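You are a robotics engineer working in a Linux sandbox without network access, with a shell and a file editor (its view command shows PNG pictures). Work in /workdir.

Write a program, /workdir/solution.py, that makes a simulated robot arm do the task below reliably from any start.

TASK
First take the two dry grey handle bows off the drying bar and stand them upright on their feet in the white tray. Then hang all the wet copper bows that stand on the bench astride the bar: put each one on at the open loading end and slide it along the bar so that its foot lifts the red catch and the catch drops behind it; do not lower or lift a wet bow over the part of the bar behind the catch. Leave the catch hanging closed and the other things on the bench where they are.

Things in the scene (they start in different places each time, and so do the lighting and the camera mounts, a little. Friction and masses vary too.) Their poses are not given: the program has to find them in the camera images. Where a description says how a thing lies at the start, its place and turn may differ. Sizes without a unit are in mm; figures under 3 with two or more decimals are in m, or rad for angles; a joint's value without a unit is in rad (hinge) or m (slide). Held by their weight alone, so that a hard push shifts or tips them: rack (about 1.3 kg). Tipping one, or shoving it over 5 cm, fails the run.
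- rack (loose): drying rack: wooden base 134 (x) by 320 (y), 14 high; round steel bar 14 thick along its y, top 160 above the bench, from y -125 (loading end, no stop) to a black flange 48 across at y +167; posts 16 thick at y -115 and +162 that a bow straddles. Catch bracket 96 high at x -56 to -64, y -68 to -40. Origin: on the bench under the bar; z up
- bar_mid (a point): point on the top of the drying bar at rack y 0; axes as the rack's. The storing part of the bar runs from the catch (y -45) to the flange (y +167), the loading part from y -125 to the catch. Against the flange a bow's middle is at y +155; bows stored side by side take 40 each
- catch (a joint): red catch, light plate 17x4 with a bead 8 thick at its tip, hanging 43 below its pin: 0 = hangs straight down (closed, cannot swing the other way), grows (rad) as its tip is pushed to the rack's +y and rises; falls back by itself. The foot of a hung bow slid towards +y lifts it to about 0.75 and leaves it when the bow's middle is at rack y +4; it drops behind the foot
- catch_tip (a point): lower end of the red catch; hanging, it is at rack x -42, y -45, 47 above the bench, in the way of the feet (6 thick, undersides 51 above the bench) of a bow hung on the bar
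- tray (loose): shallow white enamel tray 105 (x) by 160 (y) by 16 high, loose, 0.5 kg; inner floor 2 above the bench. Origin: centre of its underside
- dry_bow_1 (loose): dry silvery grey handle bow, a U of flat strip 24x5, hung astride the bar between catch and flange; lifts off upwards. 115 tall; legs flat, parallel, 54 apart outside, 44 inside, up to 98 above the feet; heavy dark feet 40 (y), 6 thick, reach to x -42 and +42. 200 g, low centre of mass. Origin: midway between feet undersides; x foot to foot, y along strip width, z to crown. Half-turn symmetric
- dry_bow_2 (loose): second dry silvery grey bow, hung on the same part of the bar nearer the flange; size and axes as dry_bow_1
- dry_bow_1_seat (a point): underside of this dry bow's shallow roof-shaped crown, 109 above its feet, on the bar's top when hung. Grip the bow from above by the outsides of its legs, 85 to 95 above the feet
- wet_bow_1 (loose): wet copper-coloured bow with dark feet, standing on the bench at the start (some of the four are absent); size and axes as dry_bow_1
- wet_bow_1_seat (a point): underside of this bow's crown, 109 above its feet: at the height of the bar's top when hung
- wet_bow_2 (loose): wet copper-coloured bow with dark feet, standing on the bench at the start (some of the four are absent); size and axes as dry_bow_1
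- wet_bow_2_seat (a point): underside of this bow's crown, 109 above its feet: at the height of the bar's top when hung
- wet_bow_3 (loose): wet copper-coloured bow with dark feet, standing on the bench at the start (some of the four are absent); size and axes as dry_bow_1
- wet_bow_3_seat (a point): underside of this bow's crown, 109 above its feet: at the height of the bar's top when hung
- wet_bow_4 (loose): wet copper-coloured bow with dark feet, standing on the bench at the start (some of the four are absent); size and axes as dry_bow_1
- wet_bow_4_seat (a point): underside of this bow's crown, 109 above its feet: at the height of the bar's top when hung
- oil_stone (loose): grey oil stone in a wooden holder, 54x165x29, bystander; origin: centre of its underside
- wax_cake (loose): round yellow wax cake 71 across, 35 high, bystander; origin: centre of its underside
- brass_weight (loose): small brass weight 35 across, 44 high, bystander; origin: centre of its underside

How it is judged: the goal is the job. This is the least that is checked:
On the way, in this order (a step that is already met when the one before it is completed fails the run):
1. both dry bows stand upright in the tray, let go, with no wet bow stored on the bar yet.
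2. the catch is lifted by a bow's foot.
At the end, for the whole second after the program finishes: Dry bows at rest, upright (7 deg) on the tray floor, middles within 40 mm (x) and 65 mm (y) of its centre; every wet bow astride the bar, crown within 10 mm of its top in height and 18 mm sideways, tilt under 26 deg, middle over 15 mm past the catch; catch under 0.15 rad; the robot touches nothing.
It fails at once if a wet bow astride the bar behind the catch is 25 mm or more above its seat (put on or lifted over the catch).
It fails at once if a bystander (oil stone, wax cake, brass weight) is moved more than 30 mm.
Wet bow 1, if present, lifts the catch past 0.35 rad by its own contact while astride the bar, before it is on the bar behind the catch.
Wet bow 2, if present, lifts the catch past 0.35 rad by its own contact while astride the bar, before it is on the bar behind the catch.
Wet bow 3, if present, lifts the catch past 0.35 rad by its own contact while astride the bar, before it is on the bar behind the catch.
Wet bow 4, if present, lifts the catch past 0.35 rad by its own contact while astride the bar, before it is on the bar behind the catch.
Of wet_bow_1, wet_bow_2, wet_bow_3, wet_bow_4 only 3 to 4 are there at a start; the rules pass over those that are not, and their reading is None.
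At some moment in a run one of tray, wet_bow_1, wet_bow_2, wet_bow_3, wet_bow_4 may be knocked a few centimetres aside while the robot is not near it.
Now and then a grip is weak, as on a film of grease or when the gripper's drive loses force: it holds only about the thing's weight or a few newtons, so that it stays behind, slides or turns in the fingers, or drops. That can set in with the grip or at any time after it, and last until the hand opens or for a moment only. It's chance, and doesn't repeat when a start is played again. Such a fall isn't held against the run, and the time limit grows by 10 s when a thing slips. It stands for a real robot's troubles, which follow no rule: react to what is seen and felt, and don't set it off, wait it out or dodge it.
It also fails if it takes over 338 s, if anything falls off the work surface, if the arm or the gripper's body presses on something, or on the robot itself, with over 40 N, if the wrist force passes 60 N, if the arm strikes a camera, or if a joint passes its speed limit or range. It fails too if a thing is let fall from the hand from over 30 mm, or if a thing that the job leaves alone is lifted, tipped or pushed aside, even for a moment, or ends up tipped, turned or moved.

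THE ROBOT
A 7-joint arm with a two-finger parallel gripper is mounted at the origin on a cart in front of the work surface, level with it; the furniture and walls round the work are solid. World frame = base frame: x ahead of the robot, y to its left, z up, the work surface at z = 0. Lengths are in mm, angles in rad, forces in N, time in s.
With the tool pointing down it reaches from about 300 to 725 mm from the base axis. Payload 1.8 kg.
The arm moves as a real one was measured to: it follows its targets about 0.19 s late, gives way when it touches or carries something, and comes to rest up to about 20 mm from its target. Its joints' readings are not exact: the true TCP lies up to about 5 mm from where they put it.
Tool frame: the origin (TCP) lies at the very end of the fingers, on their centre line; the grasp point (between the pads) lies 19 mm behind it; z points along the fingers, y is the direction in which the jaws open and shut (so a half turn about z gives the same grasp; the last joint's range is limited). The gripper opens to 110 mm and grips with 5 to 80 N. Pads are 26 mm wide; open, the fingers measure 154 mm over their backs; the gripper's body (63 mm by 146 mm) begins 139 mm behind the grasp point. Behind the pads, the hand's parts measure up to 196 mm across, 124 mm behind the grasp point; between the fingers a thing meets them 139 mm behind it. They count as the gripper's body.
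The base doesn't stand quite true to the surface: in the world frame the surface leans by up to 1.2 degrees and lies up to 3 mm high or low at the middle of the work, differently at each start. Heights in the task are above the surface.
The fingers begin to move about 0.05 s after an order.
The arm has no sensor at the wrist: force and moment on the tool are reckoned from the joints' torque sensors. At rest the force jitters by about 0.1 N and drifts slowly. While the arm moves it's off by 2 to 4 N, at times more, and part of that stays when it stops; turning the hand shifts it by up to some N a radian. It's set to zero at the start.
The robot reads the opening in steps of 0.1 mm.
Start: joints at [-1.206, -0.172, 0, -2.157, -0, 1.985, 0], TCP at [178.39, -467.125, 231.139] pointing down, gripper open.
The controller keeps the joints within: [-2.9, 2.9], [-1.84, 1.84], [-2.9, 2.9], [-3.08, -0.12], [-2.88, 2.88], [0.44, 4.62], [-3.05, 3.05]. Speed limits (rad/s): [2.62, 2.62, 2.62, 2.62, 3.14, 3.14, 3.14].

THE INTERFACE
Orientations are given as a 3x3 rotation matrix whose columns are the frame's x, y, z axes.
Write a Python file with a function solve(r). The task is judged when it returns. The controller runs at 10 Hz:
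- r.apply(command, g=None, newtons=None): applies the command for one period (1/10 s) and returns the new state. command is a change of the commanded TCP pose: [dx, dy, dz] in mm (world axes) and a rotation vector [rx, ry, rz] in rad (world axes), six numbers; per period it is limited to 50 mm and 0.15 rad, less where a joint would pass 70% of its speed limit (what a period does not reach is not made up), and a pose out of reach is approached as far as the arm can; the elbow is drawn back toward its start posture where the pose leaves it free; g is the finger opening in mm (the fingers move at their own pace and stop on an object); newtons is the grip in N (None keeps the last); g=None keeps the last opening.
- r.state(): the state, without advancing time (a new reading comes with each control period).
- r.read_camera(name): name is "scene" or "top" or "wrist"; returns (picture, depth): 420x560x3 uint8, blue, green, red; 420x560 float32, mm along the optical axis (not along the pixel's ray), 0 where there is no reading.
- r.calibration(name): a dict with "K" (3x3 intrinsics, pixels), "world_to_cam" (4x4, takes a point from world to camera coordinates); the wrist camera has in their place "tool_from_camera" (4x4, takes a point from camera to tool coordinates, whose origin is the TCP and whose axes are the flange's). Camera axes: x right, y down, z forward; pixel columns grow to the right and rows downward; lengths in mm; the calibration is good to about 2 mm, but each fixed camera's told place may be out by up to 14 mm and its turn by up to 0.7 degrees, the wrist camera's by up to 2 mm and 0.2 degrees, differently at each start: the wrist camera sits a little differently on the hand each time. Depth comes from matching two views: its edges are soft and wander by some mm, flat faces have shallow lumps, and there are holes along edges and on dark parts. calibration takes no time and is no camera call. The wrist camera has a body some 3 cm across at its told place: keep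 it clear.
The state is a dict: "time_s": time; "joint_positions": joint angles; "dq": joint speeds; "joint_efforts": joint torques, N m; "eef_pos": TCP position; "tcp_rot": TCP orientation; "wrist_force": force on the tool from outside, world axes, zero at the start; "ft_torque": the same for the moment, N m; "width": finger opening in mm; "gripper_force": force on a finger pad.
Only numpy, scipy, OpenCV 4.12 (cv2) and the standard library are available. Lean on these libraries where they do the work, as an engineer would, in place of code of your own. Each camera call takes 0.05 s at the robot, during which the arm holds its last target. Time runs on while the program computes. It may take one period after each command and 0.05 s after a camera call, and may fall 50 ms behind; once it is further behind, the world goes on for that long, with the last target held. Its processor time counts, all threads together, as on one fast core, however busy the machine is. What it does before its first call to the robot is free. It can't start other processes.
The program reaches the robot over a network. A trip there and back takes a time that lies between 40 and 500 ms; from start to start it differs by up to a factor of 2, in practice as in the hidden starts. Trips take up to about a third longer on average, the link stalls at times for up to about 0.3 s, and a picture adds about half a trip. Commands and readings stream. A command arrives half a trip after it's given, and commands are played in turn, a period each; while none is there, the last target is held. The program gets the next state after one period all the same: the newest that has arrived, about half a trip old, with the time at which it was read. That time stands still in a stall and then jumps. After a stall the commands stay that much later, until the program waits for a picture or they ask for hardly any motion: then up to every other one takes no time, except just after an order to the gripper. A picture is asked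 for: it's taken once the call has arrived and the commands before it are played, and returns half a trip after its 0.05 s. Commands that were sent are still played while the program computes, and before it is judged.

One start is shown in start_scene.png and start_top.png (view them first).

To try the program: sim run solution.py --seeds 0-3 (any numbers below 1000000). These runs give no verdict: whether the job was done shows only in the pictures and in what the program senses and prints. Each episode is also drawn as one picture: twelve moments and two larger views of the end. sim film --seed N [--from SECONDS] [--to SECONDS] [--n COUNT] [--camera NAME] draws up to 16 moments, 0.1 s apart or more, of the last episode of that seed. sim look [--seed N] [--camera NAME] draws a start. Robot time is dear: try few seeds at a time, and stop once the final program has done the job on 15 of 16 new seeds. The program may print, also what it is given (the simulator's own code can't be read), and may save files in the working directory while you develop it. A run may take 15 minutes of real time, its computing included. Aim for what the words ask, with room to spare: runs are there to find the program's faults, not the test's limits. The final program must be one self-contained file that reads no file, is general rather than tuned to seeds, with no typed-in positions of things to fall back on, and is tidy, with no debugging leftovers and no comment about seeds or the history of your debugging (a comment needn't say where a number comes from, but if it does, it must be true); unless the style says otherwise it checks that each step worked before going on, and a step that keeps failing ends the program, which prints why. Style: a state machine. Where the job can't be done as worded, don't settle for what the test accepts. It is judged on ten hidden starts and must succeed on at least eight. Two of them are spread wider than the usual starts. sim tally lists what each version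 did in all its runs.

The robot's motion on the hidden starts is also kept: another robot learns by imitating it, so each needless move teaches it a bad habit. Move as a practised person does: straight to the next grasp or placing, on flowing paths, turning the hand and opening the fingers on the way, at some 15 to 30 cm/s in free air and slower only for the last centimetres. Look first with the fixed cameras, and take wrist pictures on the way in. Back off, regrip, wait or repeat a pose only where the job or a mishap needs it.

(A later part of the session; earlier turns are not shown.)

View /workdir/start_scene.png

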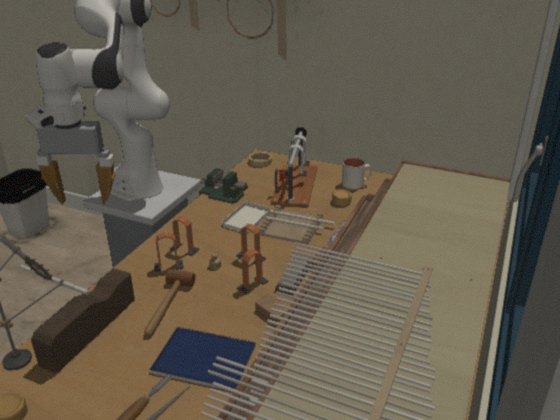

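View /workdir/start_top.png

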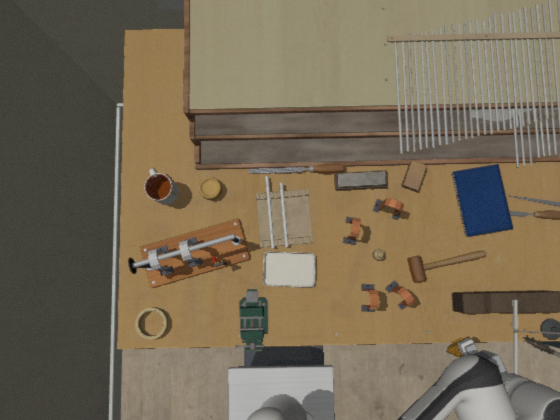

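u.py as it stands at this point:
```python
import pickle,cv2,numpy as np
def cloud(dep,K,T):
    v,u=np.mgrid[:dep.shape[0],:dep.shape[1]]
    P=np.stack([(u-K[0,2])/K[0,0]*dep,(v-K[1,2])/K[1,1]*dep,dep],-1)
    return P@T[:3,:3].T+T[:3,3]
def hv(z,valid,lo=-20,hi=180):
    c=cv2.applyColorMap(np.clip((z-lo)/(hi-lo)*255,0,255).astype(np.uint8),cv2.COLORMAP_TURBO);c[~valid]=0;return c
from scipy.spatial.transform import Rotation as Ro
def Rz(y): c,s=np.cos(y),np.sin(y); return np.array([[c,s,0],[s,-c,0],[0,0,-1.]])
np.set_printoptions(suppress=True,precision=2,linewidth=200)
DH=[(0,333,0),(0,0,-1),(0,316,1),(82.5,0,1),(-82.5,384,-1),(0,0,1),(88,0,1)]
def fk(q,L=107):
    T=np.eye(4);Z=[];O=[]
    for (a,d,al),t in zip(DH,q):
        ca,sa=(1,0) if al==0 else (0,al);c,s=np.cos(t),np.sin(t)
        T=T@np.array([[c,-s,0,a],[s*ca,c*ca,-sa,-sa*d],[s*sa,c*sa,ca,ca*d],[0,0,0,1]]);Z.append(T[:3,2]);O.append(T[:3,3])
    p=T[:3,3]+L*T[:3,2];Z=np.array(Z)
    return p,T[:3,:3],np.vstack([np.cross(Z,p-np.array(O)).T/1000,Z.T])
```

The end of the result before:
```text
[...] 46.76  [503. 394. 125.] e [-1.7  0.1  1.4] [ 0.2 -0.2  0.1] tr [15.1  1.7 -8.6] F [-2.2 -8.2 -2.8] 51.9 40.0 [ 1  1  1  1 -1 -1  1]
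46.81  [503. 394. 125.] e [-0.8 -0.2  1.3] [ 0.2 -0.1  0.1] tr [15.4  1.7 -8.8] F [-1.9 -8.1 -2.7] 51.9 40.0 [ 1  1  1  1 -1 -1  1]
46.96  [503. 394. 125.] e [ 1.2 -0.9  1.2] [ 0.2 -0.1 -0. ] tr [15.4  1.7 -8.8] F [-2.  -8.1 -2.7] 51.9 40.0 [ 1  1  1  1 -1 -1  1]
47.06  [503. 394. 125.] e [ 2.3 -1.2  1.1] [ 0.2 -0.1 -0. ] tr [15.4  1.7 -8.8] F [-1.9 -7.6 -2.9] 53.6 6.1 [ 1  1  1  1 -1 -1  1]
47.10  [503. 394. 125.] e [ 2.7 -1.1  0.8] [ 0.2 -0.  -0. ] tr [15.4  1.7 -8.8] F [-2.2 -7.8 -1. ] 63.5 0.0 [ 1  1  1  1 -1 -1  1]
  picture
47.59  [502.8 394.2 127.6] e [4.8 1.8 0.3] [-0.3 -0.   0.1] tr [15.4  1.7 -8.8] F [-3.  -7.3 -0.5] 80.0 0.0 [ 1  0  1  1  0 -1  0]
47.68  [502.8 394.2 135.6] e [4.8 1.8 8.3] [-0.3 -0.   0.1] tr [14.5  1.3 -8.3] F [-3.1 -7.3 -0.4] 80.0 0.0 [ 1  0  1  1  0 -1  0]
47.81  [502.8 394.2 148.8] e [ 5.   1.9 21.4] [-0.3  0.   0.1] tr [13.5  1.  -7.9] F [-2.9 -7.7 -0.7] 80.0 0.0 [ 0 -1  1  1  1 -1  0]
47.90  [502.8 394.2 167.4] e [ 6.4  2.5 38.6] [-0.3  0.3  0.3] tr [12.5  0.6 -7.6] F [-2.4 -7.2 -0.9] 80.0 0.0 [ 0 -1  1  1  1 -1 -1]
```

```bash
cd /workdir; cat > idn.py <<'E'
from u import *
q0=np.array([-1.206,-0.172,0,-2.157,0,1.985,0])
def load(name):
    d=pickle.load(open(f'data/{name}.pkl','rb'));log=d['log']
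    if name=='e0':
        C=[(l[0],Rz(l[1])) for l in log];S=[l[2] for l in log];cuts=[0]+[p[3] for p in d['pics']]
    else:
        p,R,_=fk(q0,348.3);C=[]
        for l in log:
            p=p+l['c'][:3];R=Ro.from_rotvec(l['c'][3:]).as_matrix()@R;C.append((p,R))
        S=[l['s'] for l in log];cuts=sorted({0,len(log)}|{p['i'] for p in d['pics']})
    t=np.array([s['time_s'] for s in S]);tc=np.zeros(len(log))
    for a,b in zip(cuts,cuts[1:]):
        i=np.arange(a,b);tc[a:b]=np.percentile(t[a:b]-.1*i,80)+.1*i
    return dict(C=C,t=t,tc=tc,M=np.array([s['joint_positions'] for s in S]),V=np.array([s['dq'] for s in S]),TQ=np.array([s['joint_efforts'] for s in S]),S=S,log=log)
def ik(D,k,w,cap=9):
    q=q0.copy();Q=[]
    for p,Rc in D['C']:
        for it in range(2):
            pp,R,J=fk(q,348.3);e=np.r_[(p-pp)/1000,Ro.from_matrix(Rc@R.T).as_rotvec()];Ji=np.linalg.pinv(J)
            n=k*(np.eye(7)-Ji@J)@(w*(q0-q)) if it==0 else 0*q
            n*=min(1,cap/(np.abs(n).max()+1e-9))
            q=q+Ji@e+n
        Q.append(q)
    return np.array(Q)
def lagged(D,Q,dl): return np.stack([np.interp(D['t']-dl,D['tc'],c) for c in Q.T],1)
def plot(curves,name='a.png',W=1900,H=200):
    im=np.full((H*len(curves),W,3),255,np.uint8);col=[(200,0,0),(0,0,220),(0,150,0),(0,0,0)]
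    for j,cs in enumerate(curves):
        lo=min(c.min() for c in cs);hi=max(c.max() for c in cs)
        y0=int(j*H+H-5-(0-lo)/(hi-lo)*(H-10));
        if lo<0<hi:cv2.line(im,(0,y0),(W,y0),(200,200,200))
        for c,cc in zip(cs,col):
            cv2.polylines(im,[np.c_[np.linspace(0,W-1,len(c)),j*H+H-5-(c-lo)/(hi-lo)*(H-10)].astype(np.int32)],False,cc,1,cv2.LINE_AA)
        cv2.putText(im,f'{lo:.1f}..{hi:.1f}',(5,j*H+15),0,.5,(0,0,0))
    cv2.imwrite(name,im)
if __name__=='__main__':
  Ds=[load('e0'),load('r79367')]
  for w in ([0,0,1,0,0,0,0],[0,1,1,1,1,1,0],[0,1,1,1,0,0,0],[0,1,1,1,1,1,1],[.1,1,1,1,1,1,.1]):
    for k in (.03,.06,.1,.2):
        print(w,k,[np.degrees((D['M']-lagged(D,ik(D,k,np.array(w)),.45)).std(0)) for D in Ds])
  D=Ds[1];Q=lagged(D,ik(D,.1,np.array([0,0,1,0,0,0,0])),.45)
  plot([[np.degrees(Q[:,j]),np.degrees(D['M'][:,j])] for j in range(7)])
E
python3 idn.py
```

View /workdir/a.png

```text
[0, 0, 1, 0, 0, 0, 0] 0.03 [array([5.97, 1.61, 6.47, 1.92, 1.33, 1.22, 1.51]), array([6.11, 1.26, 6.35, 1.53, 1.72, 1.16, 1.63])]
[0, 0, 1, 0, 0, 0, 0] 0.06 [array([1.5 , 1.58, 1.62, 1.92, 0.76, 1.21, 1.31]), array([2.06, 1.21, 2.  , 1.52, 0.89, 1.15, 1.26])]
[0, 0, 1, 0, 0, 0, 0] 0.1 [array([1.97, 1.57, 1.91, 1.92, 0.68, 1.2 , 1.35]), array([2.32, 1.21, 2.24, 1.52, 1.06, 1.14, 1.26])]
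[0, 0, 1, 0, 0, 0, 0] 0.2 [array([4.97, 1.58, 5.04, 1.92, 1.02, 1.19, 1.52]), array([5.83, 1.23, 5.95, 1.52, 1.54, 1.13, 1.36])]
[0, 1, 1, 1, 1, 1, 0] 0.03 [array([5.38, 1.61, 5.86, 1.92, 1.24, 1.22, 1.46]), array([5.37, 1.24, 5.56, 1.53, 1.42, 1.15, 1.46])]
[0, 1, 1, 1, 1, 1, 0] 0.06 [array([0.97, 1.58, 1.06, 1.92, 0.71, 1.21, 1.31]), array([1.15, 1.22, 1.04, 1.52, 0.87, 1.14, 1.22])]
[0, 1, 1, 1, 1, 1, 0] 0.1 [array([2.37, 1.57, 2.35, 1.92, 0.73, 1.2 , 1.37]), array([2.82, 1.23, 2.87, 1.52, 1.22, 1.13, 1.29])]
[0, 1, 1, 1, 1, 1, 0] 0.2 [array([5.23, 1.59, 5.3 , 1.92, 1.09, 1.19, 1.55]), array([6.29, 1.26, 6.44, 1.52, 1.73, 1.13, 1.46])]
[0, 1, 1, 1, 0, 0, 0] 0.03 [array([5.71, 1.61, 6.2 , 1.92, 1.3 , 1.22, 1.49]), array([5.77, 1.24, 5.98, 1.53, 1.56, 1.16, 1.54])]
[0, 1, 1, 1, 0, 0, 0] 0.06 [array([1.3 , 1.58, 1.39, 1.92, 0.74, 1.21, 1.31]), array([1.65, 1.21, 1.55, 1.52, 0.87, 1.14, 1.24])]
[0, 1, 1, 1, 0, 0, 0] 0.1 [array([2.13, 1.57, 2.09, 1.92, 0.69, 1.2 , 1.36]), array([2.52, 1.22, 2.51, 1.52, 1.14, 1.13, 1.27])]
[0, 1, 1, 1, 0, 0, 0] 0.2 [array([5.06, 1.58, 5.13, 1.92, 1.04, 1.19, 1.53]), array([6.03, 1.25, 6.18, 1.52, 1.62, 1.13, 1.4 ])]
[0, 1, 1, 1, 1, 1, 1] 0.03 [array([8.41, 1.63, 8.86, 1.92, 1.76, 1.23, 1.56]), array([6.69, 1.32, 7.13, 1.53, 1.99, 1.16, 1.69])]
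[0, 1, 1, 1, 1, 1, 1] 0.06 [array([6.38, 1.62, 6.42, 1.92, 1.75, 1.23, 1.59]), array([5.45, 1.33, 5.81, 1.53, 1.5 , 1.16, 1.5 ])]
[0, 1, 1, 1, 1, 1, 1] 0.1 [array([6.89, 1.63, 6.76, 1.92, 1.88, 1.23, 1.73]), array([5.9 , 1.35, 6.15, 1.52, 1.55, 1.15, 1.6 ])]
[0, 1, 1, 1, 1, 1, 1] 0.2 [array([8.69, 1.66, 8.51, 1.92, 2.17, 1.23, 1.95]), array([7.7 , 1.39, 7.8 , 1.52, 1.99, 1.14, 1.93])]
[0.1, 1, 1, 1, 1, 1, 0.1] 0.03 [array([5.18, 1.61, 5.81, 1.92, 1.49, 1.22, 1.81]), array([4.88, 1.34, 5.28, 1.53, 2.25, 1.17, 1.99])]
[0.1, 1, 1, 1, 1, 1, 0.1] 0.06 [array([2.23, 1.57, 2.67, 1.92, 1.11, 1.21, 1.69]), array([1.55, 1.27, 1.93, 1.53, 1.6 , 1.16, 1.66])]
[0.1, 1, 1, 1, 1, 1, 0.1] 0.1 [array([3.12, 1.57, 3.31, 1.92, 1.15, 1.2 , 1.75]), array([2.76, 1.26, 2.85, 1.52, 1.58, 1.15, 1.62])]
[0.1, 1, 1, 1, 1, 1, 0.1] 0.2 [array([5.22, 1.58, 5.32, 1.92, 1.36, 1.19, 1.87]), array([5.55, 1.27, 5.58, 1.52, 1.86, 1.14, 1.71])]
```

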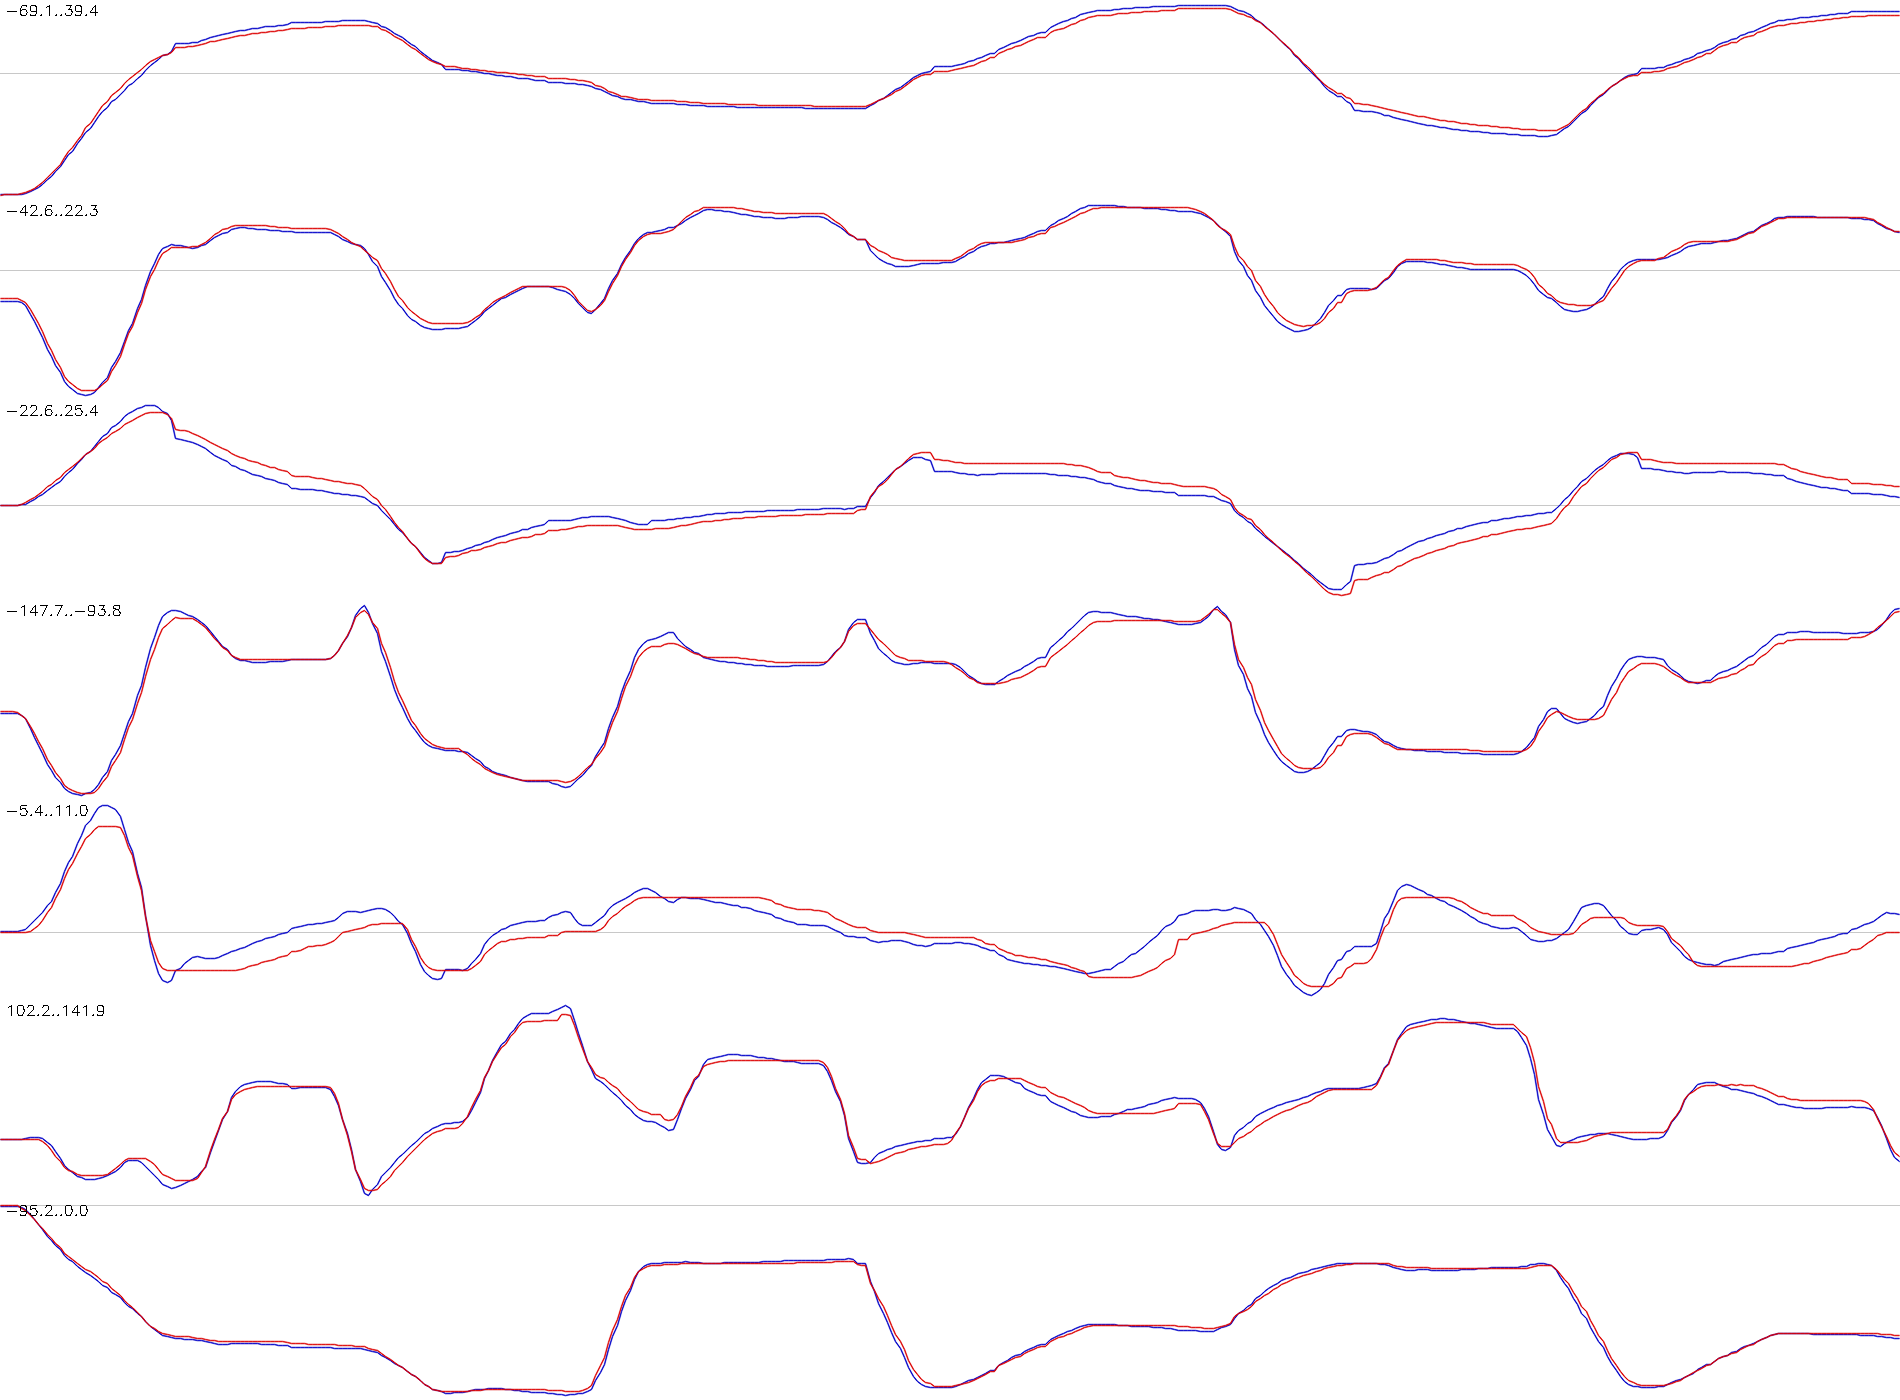

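```bash
cd /workdir; cat > id2.py <<'E'
from idn import *
from scipy.optimize import least_squares
Ds=[load('e0'),load('r79367')]
def simj(D,Q,f,T,b,dl):
    ts=np.arange(D['t'][0],D['t'][-1]+.03,.025);U=np.stack([np.interp(ts-dl,D['tc'],c) for c in Q.T],1)+b
    q=D['M'][0].copy();o=[]
    for u in U:
        e=u-q;q=q+(e-np.clip(e,-f,f))*.025/T;o.append(q)
    return np.stack([np.interp(D['t'],ts,c) for c in np.array(o).T],1)
for w in ([0,1,1,1,1,1,0],):
  for k in (.05,.055,.06):
    Qs=[ik(D,k,np.array(w)) for D in Ds]
    def res(x,raw=False):
        o=[]
        for D,Q in zip(Ds,Qs):
            e=np.degrees(simj(D,Q,np.radians(x[:7]),x[7:14],np.radians(x[14:21]),x[21])-D['M'])
            o.append(e if raw else e/(1+3*np.abs(D['V']).max(1))[:,None])
        return np.vstack(o) if raw else np.vstack(o).ravel()
    s=least_squares(res,np.r_[[.8]*7,[.15]*7,[0]*7,.2],loss='soft_l1',f_scale=.2,diff_step=1e-3,max_nfev=15);x=s.x
    print(w,k,s.cost,x[:7],x[7:14],x[14:],np.median(abs(res(x,True)),0))
    if k==.055:
        D=Ds[1];Q=lagged(D,Qs[1],.4);Sm=simj(D,Qs[1],np.radians(x[:7]),x[7:14],np.radians(x[14:21]),x[21])
        plot([[np.degrees(Q-D['M'])[:,j].clip(-3,3),np.degrees(Q-Sm)[:,j].clip(-3,3),np.sign(D['V'][:,j])*(abs(D['V'][:,j])>.012)*.3] for j in range(7)])
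E
python3 id2.py
```

View /workdir/a.png

```text
[0, 1, 1, 1, 1, 1, 0] 0.05 504.02832296557443 [0.59 0.83 0.56 0.84 0.87 0.94 0.8 ] [0.03 0.23 0.01 0.26 0.22 0.16 0.22] [ 0.05  0.24 -0.05 -0.12 -0.04 -0.01  0.04  0.28] [1.18 0.54 1.25 0.64 0.26 0.46 0.32]
[0, 1, 1, 1, 1, 1, 0] 0.055 317.5140529700111 [-0.01  0.84  0.23  1.45  0.95  1.38  0.8 ] [0.11 0.22 0.01 0.2  0.21 0.12 0.19] [ 0.19  0.7  -0.11 -0.62 -0.08  0.23  0.13  0.3 ] [0.68 0.45 0.77 0.41 0.22 0.29 0.28]
[0, 1, 1, 1, 1, 1, 0] 0.06 271.6332285010039 [0.61 0.86 0.71 0.93 0.92 1.09 0.83] [0.07 0.21 0.01 0.23 0.2  0.13 0.19] [ 0.05  0.5  -0.02 -0.25 -0.1   0.03  0.11  0.3 ] [0.59 0.42 0.61 0.58 0.17 0.38 0.26]
scipy/optimize/_lsq/least_squares.py:235: RuntimeWarning: overflow encountered in square
  z = (f / f_scale) ** 2
/workdir/id2.py:8: RuntimeWarning: overflow encountered in divide
  e=u-q;q=q+(e-np.clip(e,-f,f))*.025/T;o.append(q)
/workdir/id2.py:16: RuntimeWarning: overflow encountered in degrees
  e=np.degrees(simj(D,Q,np.radians(x[:7]),x[7:14],np.radians(x[14:21]),x[21])-D['M'])
/workdir/id2.py:8: RuntimeWarning: overflow encountered in add
  e=u-q;q=q+(e-np.clip(e,-f,f))*.025/T;o.append(q)
```

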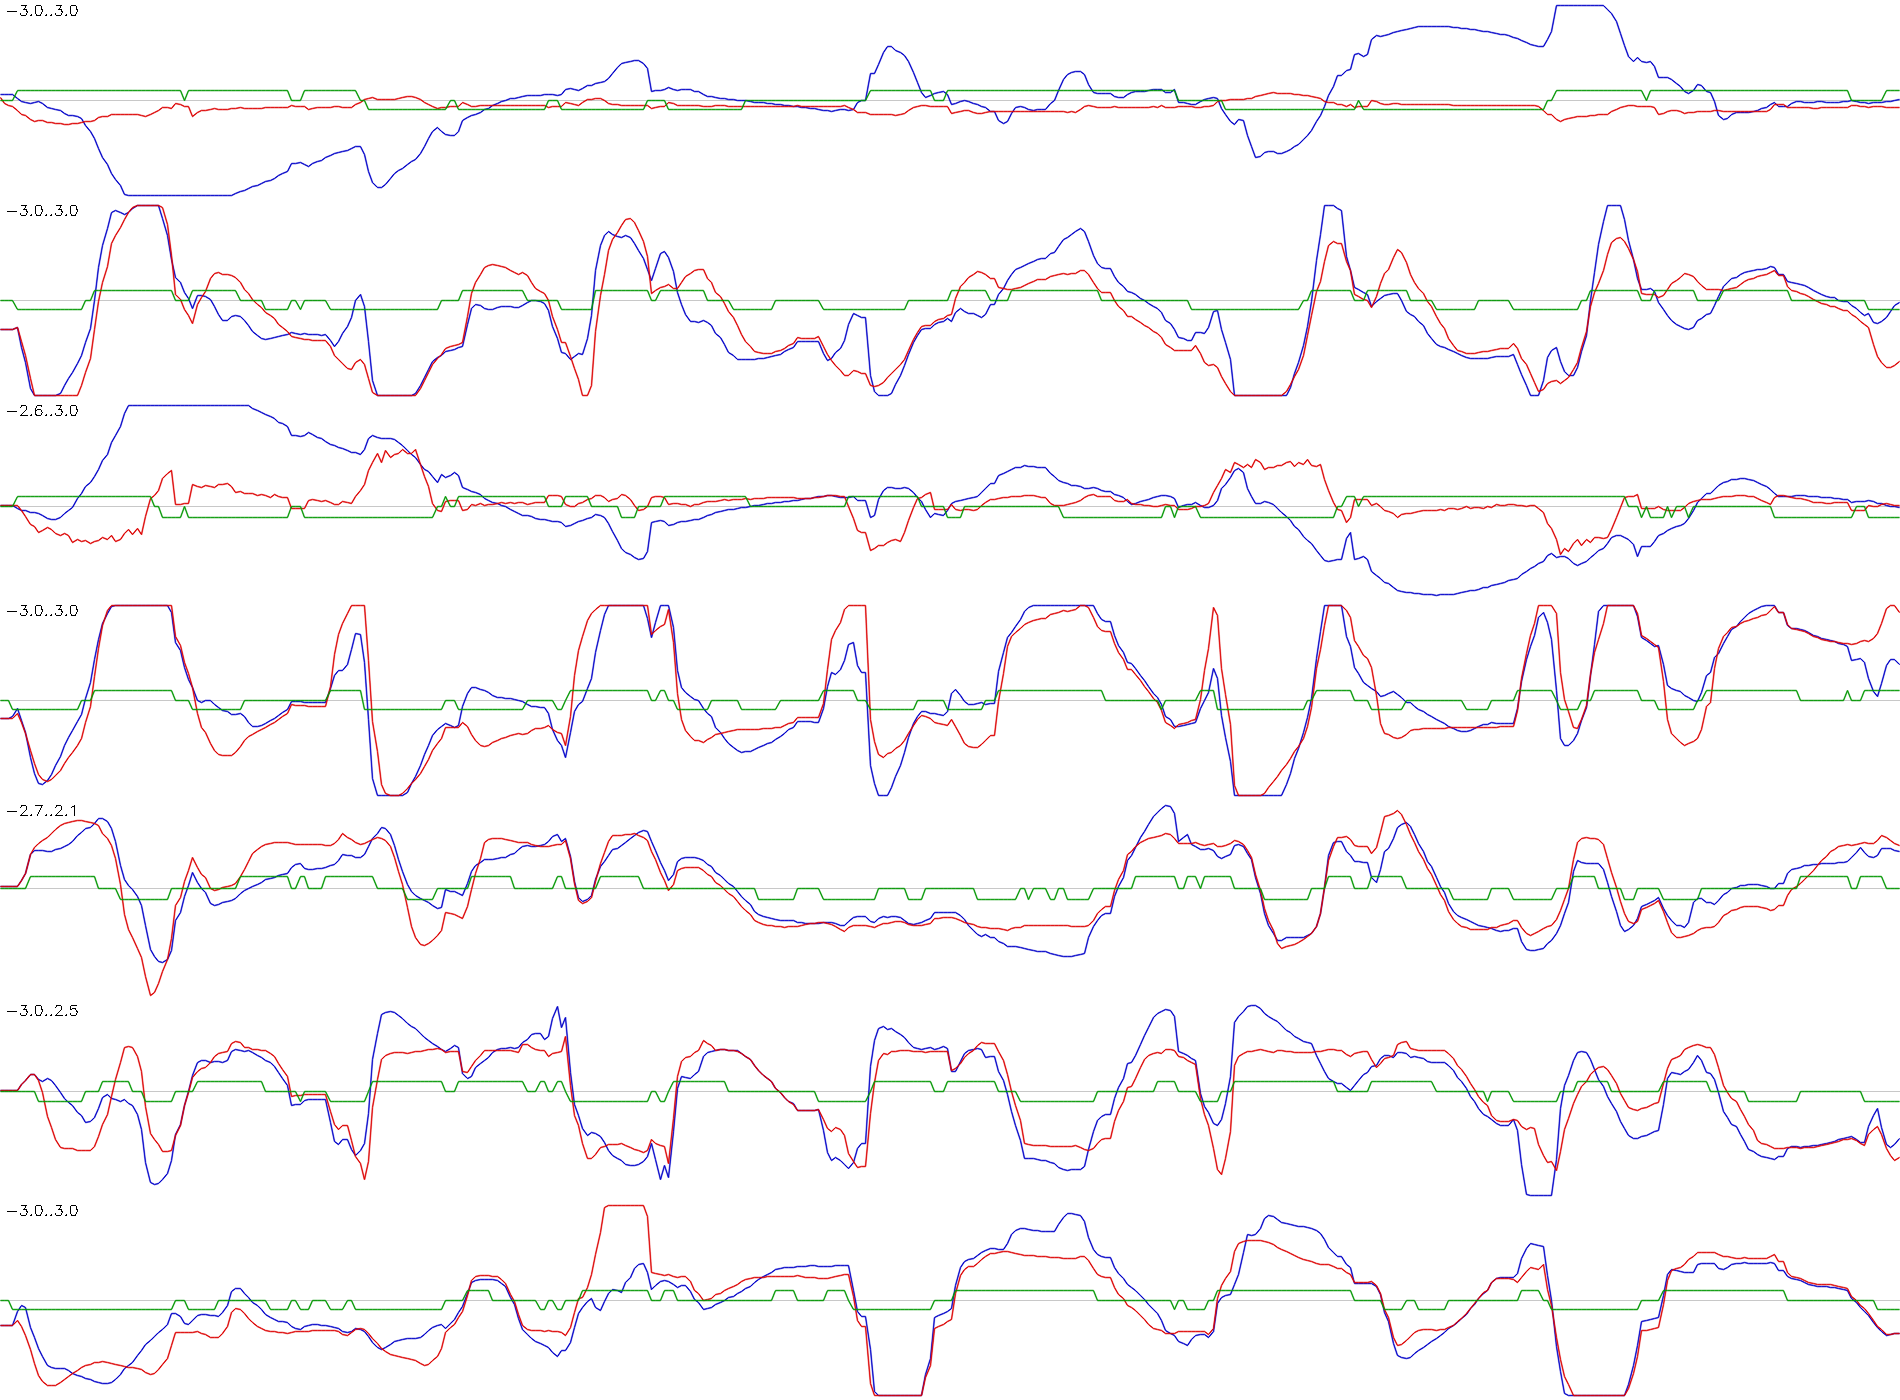

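```bash
cd /workdir; cat > id3.py <<'E'
from idn import *
from scipy.optimize import least_squares
Ds=[load('e0'),load('r79367')]
Kq=np.array([40,30,50,25,35,25,10.]);Dq=np.array([4,6,5,5,3,2,1.])
for D in Ds:
    D['J']={L:np.array([fk(q,L)[2] for q in D['M']]) for L in (107,348.3)}
for w,k in [([0,1,1,1,1,1,0],.06),([0,1,1,1,1,1,0],.065),([0,1,1,1,1,1,0],.07),([0,0,1,0,0,0,0],.075),([0,1,1,1,0,0,0],.07),([0,0,1,0,1,0,0],.07)]:
  Qs=[ik(D,k,np.array(w)) for D in Ds]
  for L in (107,348.3):
    def res(x,raw=False):
        o=[]
        for D,Q in zip(Ds,Qs):
            e=lagged(D,Q,x[0])-D['M'];J=D['J'][L];V=D['V']
            kx=np.repeat(x[1:3]*[100,10],3);dx=np.repeat(x[3:5]*[10,1],3)
            F=kx*np.einsum('nij,nj->ni',J,e)-dx*np.einsum('nij,nj->ni',J,V)
            if 'c' in D['log'][0]: F[:,2]-=x[26]*np.array([s['gripper_force']>20 for s in D['S']])
            tau=Kq*e-Dq*x[19:26]*V+np.einsum('nij,ni->nj',J,F)-x[12:19]
            r=(tau-x[5:12]*np.sign(V))*(abs(V)>.02)/(1+6*abs(V).max(1))[:,None]
            o.append((tau,V) if raw else r)
        return o if raw else np.vstack(o).ravel()
    s=least_squares(res,np.r_[.25,4,1.5,3.7,2,[.6]*7,[0]*7,[1]*7,2],loss='soft_l1',f_scale=.1);x=s.x
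    print(w,k,L,round(s.cost,1),x[:5],x[5:12],x[12:19],x[19:])
    if k==.065 and L==107:
        tau,V=res(x,True)[1]
        plot([[tau[:,j].clip(-3,3),np.sign(V[:,j])*(abs(V[:,j])>.02)*x[5+j]] for j in range(7)])
E
python3 id3.py
```

View /workdir/a.png

```text
Traceback (most recent call last):
  File "/workdir/id3.py", line 21, in <module>
    s=least_squares(res,np.r_[.25,4,1.5,3.7,2,[.6]*7,[0]*7,[1]*7,2],loss='soft_l1',f_scale=.1);x=s.x
  File "/workdir/id3.py", line 16, in res
    if 'c' in D['log'][0]: F[:,2]-=x[26]*np.array([s['gripper_force']>20 for s in D['S']])
       ^^^^^^^^^^^^^^^^^^
ValueError: The truth value of an array with more than one element is ambiguous. Use a.any() or a.all()
```

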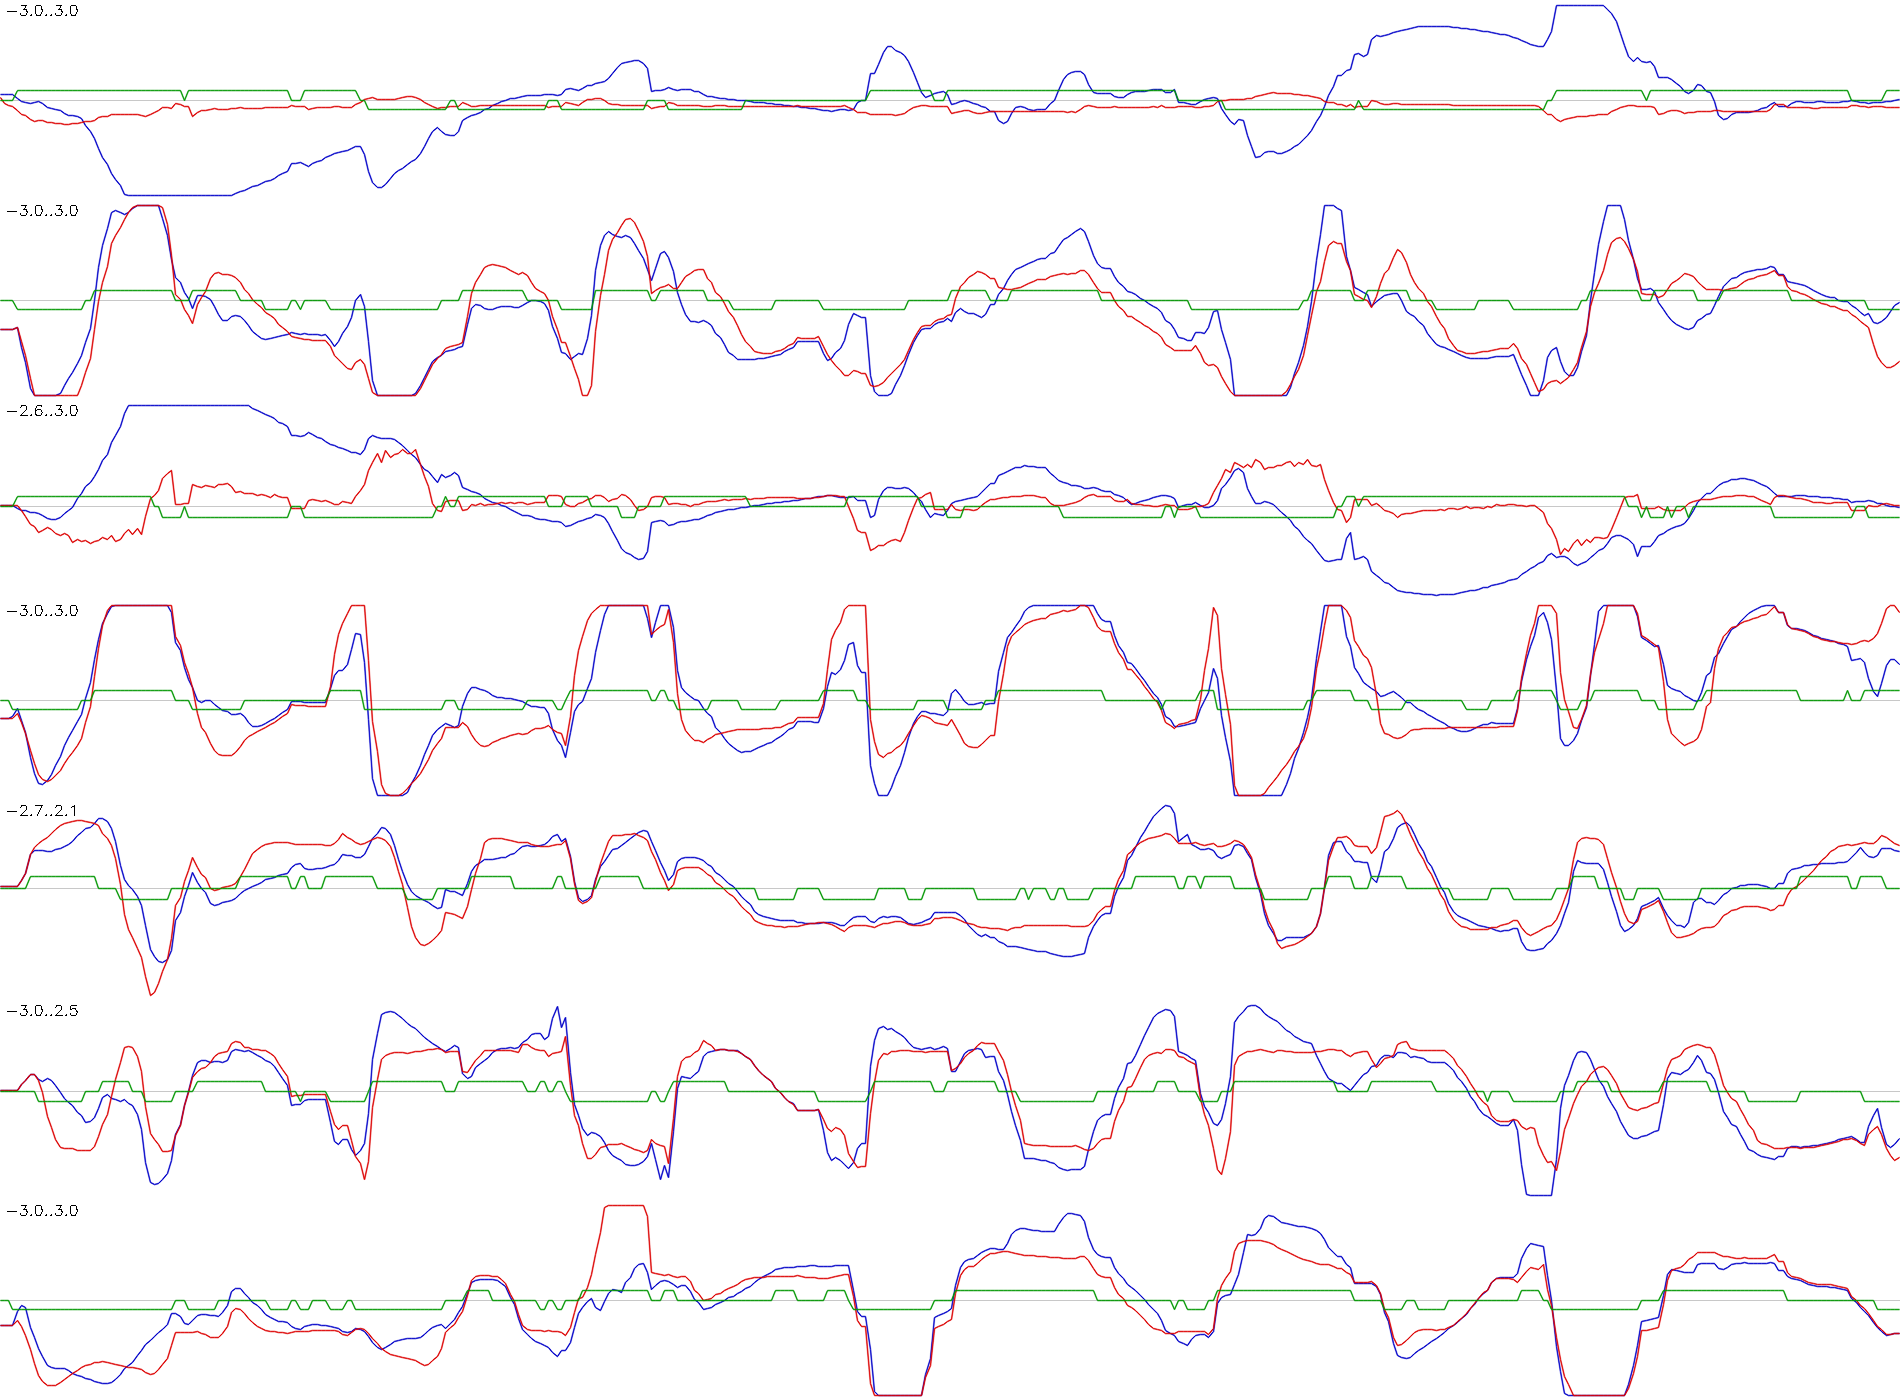

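```bash
cd /workdir; sed -i "s/if 'c' in D\['log'\]\[0\]: F/F/" id3.py; python3 id3.py
```

View /workdir/a.png

```text
[0, 1, 1, 1, 1, 1, 0] 0.06 107 31.3 [ 0.32 -0.69 -0.49 -1.02 -0.17] [0.05 0.33 0.02 0.38 0.57 0.6  0.12] [ 0.03  0.02 -0.01 -0.03  0.02 -0.23  0.02] [ 0.76  0.81  0.43  0.91  0.89  0.75  0.63 -0.2 ]
[0, 1, 1, 1, 1, 1, 0] 0.06 348.3 31.7 [ 0.32 -0.42 -0.6  -0.74 -0.35] [ 0.1   0.36 -0.01  0.42  0.52  0.56  0.11] [-0.01 -0.06 -0.03 -0.    0.02 -0.27  0.02] [ 0.76  0.84  0.47  0.94  1.    0.78  0.68 -0.17]
[0, 1, 1, 1, 1, 1, 0] 0.065 107 21.9 [ 0.33 -0.65 -0.42 -1.12 -0.23] [0.29 0.35 0.26 0.39 0.64 0.61 0.12] [ 0.04 -0.   -0.05 -0.01  0.05 -0.21  0.01] [ 0.82  0.82  0.68  0.92  0.74  0.71  0.86 -0.16]
[0, 1, 1, 1, 1, 1, 0] 0.065 348.3 22.3 [ 0.32 -0.39 -0.55 -0.8  -0.44] [0.33 0.38 0.28 0.43 0.6  0.56 0.1 ] [ 0.01 -0.07 -0.11  0.01  0.06 -0.26  0.  ] [ 0.76  0.83  0.58  0.96  0.88  0.74  0.92 -0.14]
[0, 1, 1, 1, 1, 1, 0] 0.07 107 15.7 [ 0.33 -0.63 -0.36 -1.27 -0.3 ] [0.57 0.38 0.68 0.4  0.7  0.62 0.11] [ 0.1  -0.01 -0.18 -0.01  0.09 -0.2  -0.  ] [ 0.84  0.84  0.73  0.93  0.61  0.65  1.08 -0.13]
[0, 1, 1, 1, 1, 1, 0] 0.07 348.3 16.3 [ 0.33 -0.32 -0.5  -0.85 -0.55] [0.62 0.41 0.71 0.44 0.67 0.57 0.09] [ 0.08 -0.1  -0.21  0.05  0.11 -0.23 -0.01] [ 0.75  0.81  0.56  0.98  0.73  0.68  1.2  -0.07]
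[0, 0, 1, 0, 0, 0, 0] 0.075 107 19.9 [ 0.33 -0.51 -0.4  -1.16 -0.42] [0.5  0.4  0.54 0.42 0.6  0.61 0.09] [-0.04 -0.06  0.06  0.03  0.07 -0.2  -0.01] [ 1.    0.84  0.94  0.95  0.86  0.67  1.26 -0.07]
[0, 0, 1, 0, 0, 0, 0] 0.075 348.3 20.4 [ 0.33 -0.26 -0.54 -0.79 -0.66] [0.55 0.43 0.55 0.44 0.57 0.56 0.07] [-0.05 -0.12  0.04  0.07  0.08 -0.22 -0.02] [ 0.89  0.79  0.79  1.    1.01  0.71  1.35 -0.04]
[0, 1, 1, 1, 0, 0, 0] 0.07 107 20.9 [ 0.32 -0.59 -0.43 -1.11 -0.32] [0.39 0.36 0.35 0.39 0.62 0.61 0.11] [ 0.08 -0.03 -0.07  0.    0.07 -0.21  0.  ] [ 0.82  0.84  0.8   0.94  0.85  0.75  1.02 -0.13]
[0, 1, 1, 1, 0, 0, 0] 0.07 348.3 21.3 [ 0.32 -0.32 -0.56 -0.75 -0.53] [0.42 0.39 0.37 0.43 0.59 0.56 0.09] [ 0.06 -0.1  -0.1   0.04  0.08 -0.24 -0.01] [ 0.74  0.82  0.69  0.98  0.97  0.77  1.07 -0.09]
[0, 0, 1, 0, 1, 0, 0] 0.07 107 18.0 [ 0.33 -0.58 -0.42 -1.13 -0.34] [0.42 0.37 0.43 0.4  0.63 0.61 0.1 ] [-0.02 -0.03  0.06  0.    0.05 -0.2  -0.  ] [ 0.91  0.83  0.73  0.93  0.75  0.69  1.07 -0.12]
[0, 0, 1, 0, 1, 0, 0] 0.07 348.3 18.5 [ 0.33 -0.33 -0.55 -0.79 -0.58] [0.45 0.4  0.45 0.43 0.59 0.56 0.08] [-0.04 -0.09  0.03  0.04  0.06 -0.24 -0.01] [ 0.84  0.81  0.61  0.97  0.9   0.72  1.16 -0.09]
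```

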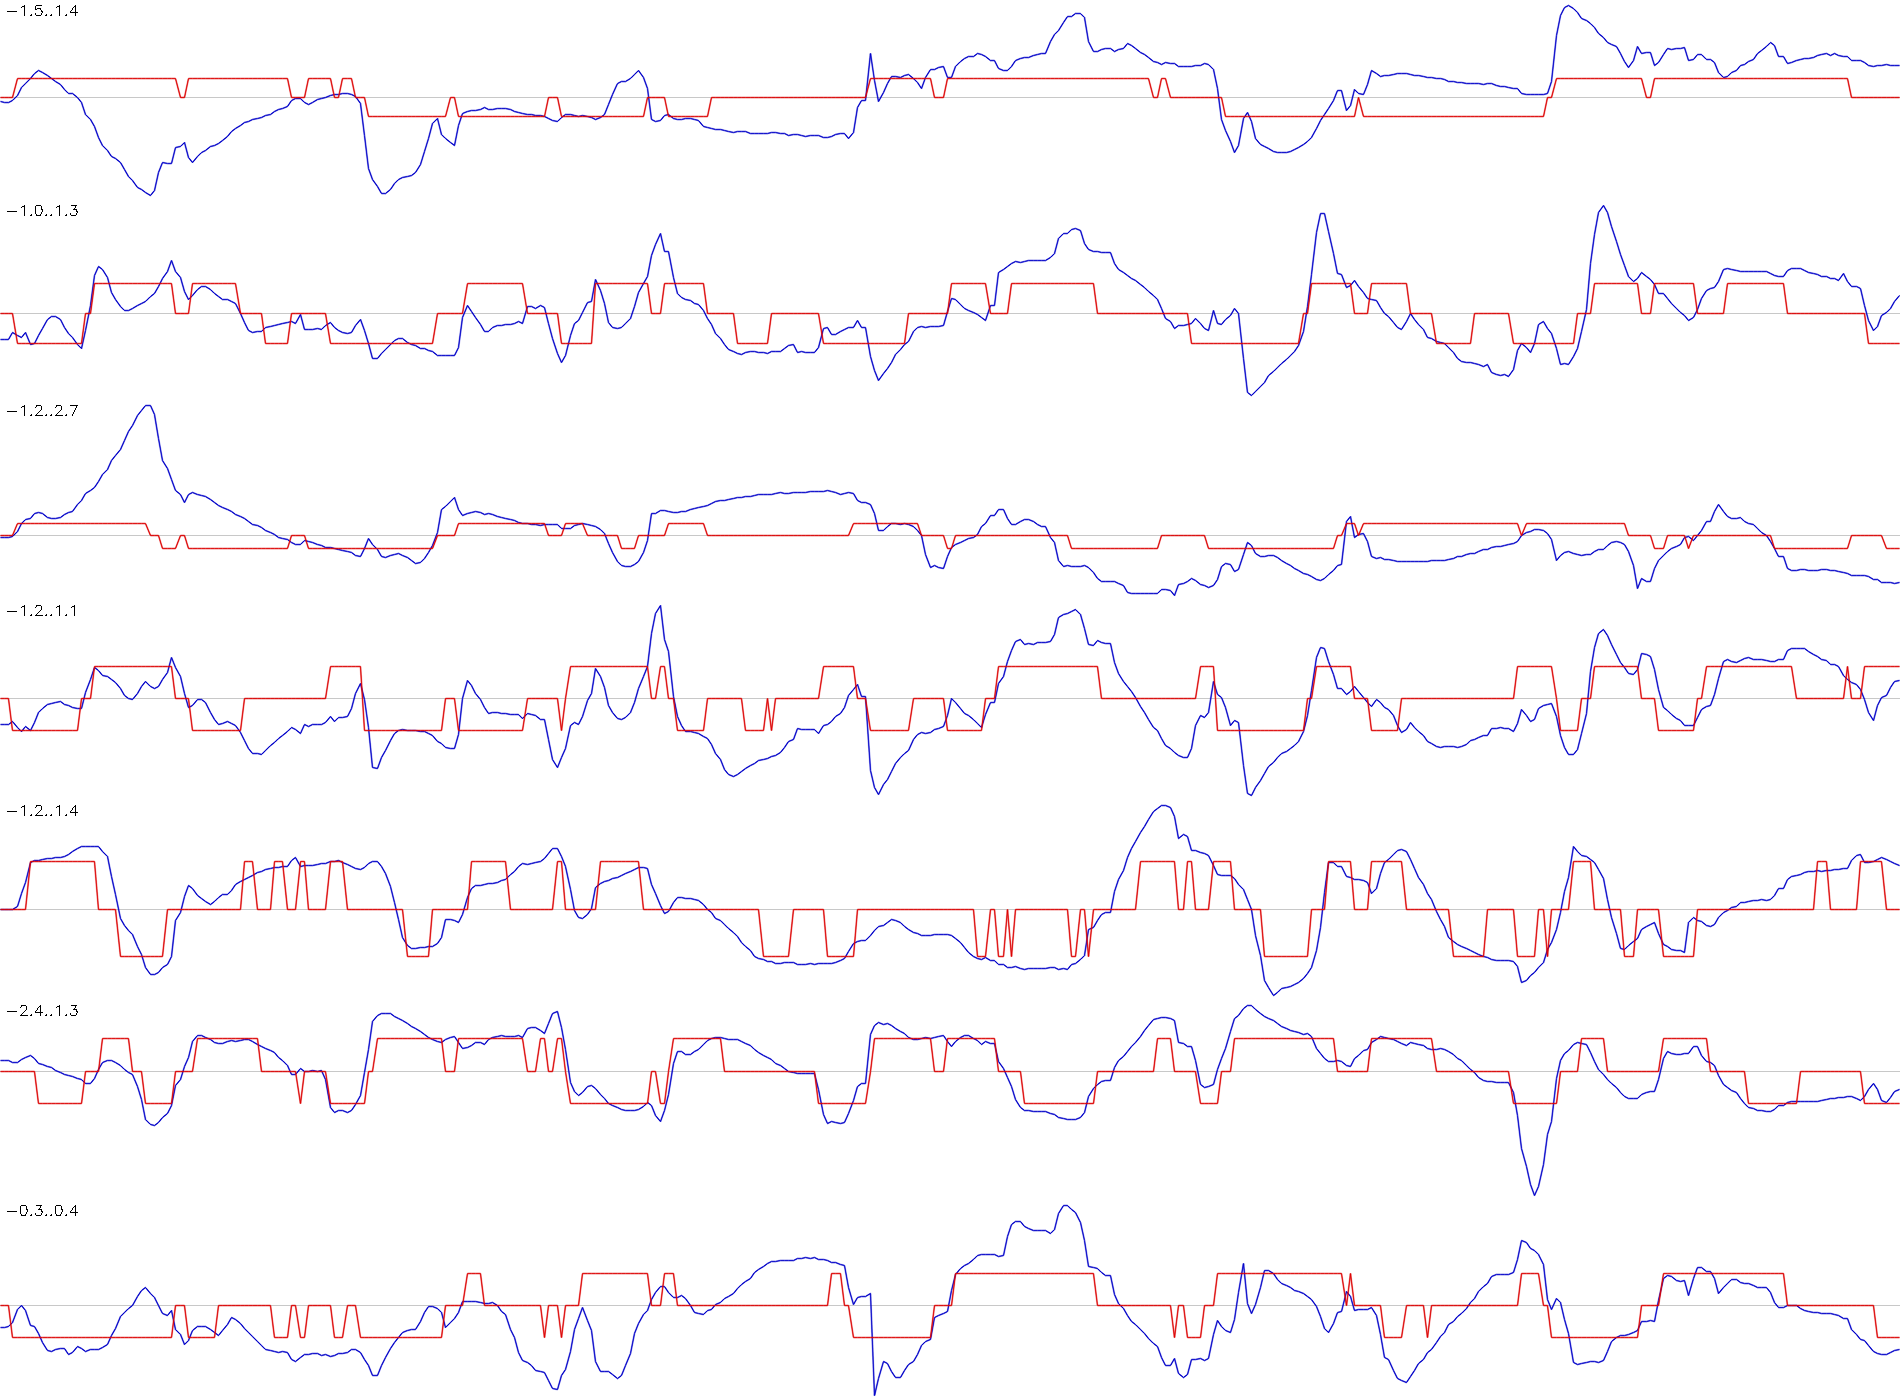

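```bash
cd /workdir; cat > p2.py <<'E'

def solve(r):
    arm=Arm(r); Arm.FRICTION=Arm.FRICTION*0; arm.correct=lambda:None
    rng=np.random.default_rng(int(r.calibration('top')['world_to_cam'][2,3]*1000))
    def pause():
        for i in range(4):arm.tick()
        arm.picture('wrist')
    for k in range(4):
        g=(rng.uniform(350,600),rng.uniform(-400,-150));ya=rng.uniform(-.8,2)
        arm.move(Leg(pose_of(g,260,ya)));pause()
        arm.move(Leg(pose_of(g,160,ya),MEDIUM));pause()
        rack=Spot(np.array([rng.uniform(480,560),rng.uniform(240,310)]),rng.uniform(1.75,2.1));a=rack.heading
        arm.move(Leg(pose_of(g,300,ya),FAST,40),Leg(pose_of(rack.outer(0,-165),300,a)));pause()
        arm.move(Leg(pose_of(rack.outer(0,-120),225,a),MEDIUM,35),Leg(pose_of(rack.outer(0,100),225,a),90));pause()
        p=arm.pose.copy()
        for j in range(3):
            arm.move(Leg(p+rng.normal(size=5)*(8,8,5,.02,.02),20))
        pause()
        arm.move(Leg(p+(0,0,80,0,0)))
E
cat p1.py p2.py dev.py > t.py; sim run t.py --seeds 1-2
```

```text
seed 1: ran (69.65 s, 0.13 s of it while the program computed)
  peaks (forces smoothed over 0.04 s; joint_speed as a share of its limit): {'wrist_N': 2.22, 'joint_speed': 0.32}
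  printed:
    REC 89831
seed 2: ran (68.16 s, 0.05 s of it while the program computed)
  peaks (forces smoothed over 0.04 s; joint_speed as a share of its limit): {'wrist_N': 1.99, 'joint_speed': 0.34}
  printed:
    REC 1888
seed 1 drawn, picture: /workdir/pics/film_17_1.png
seed 2 drawn, picture: /workdir/pics/film_17_2.png
2 run
```

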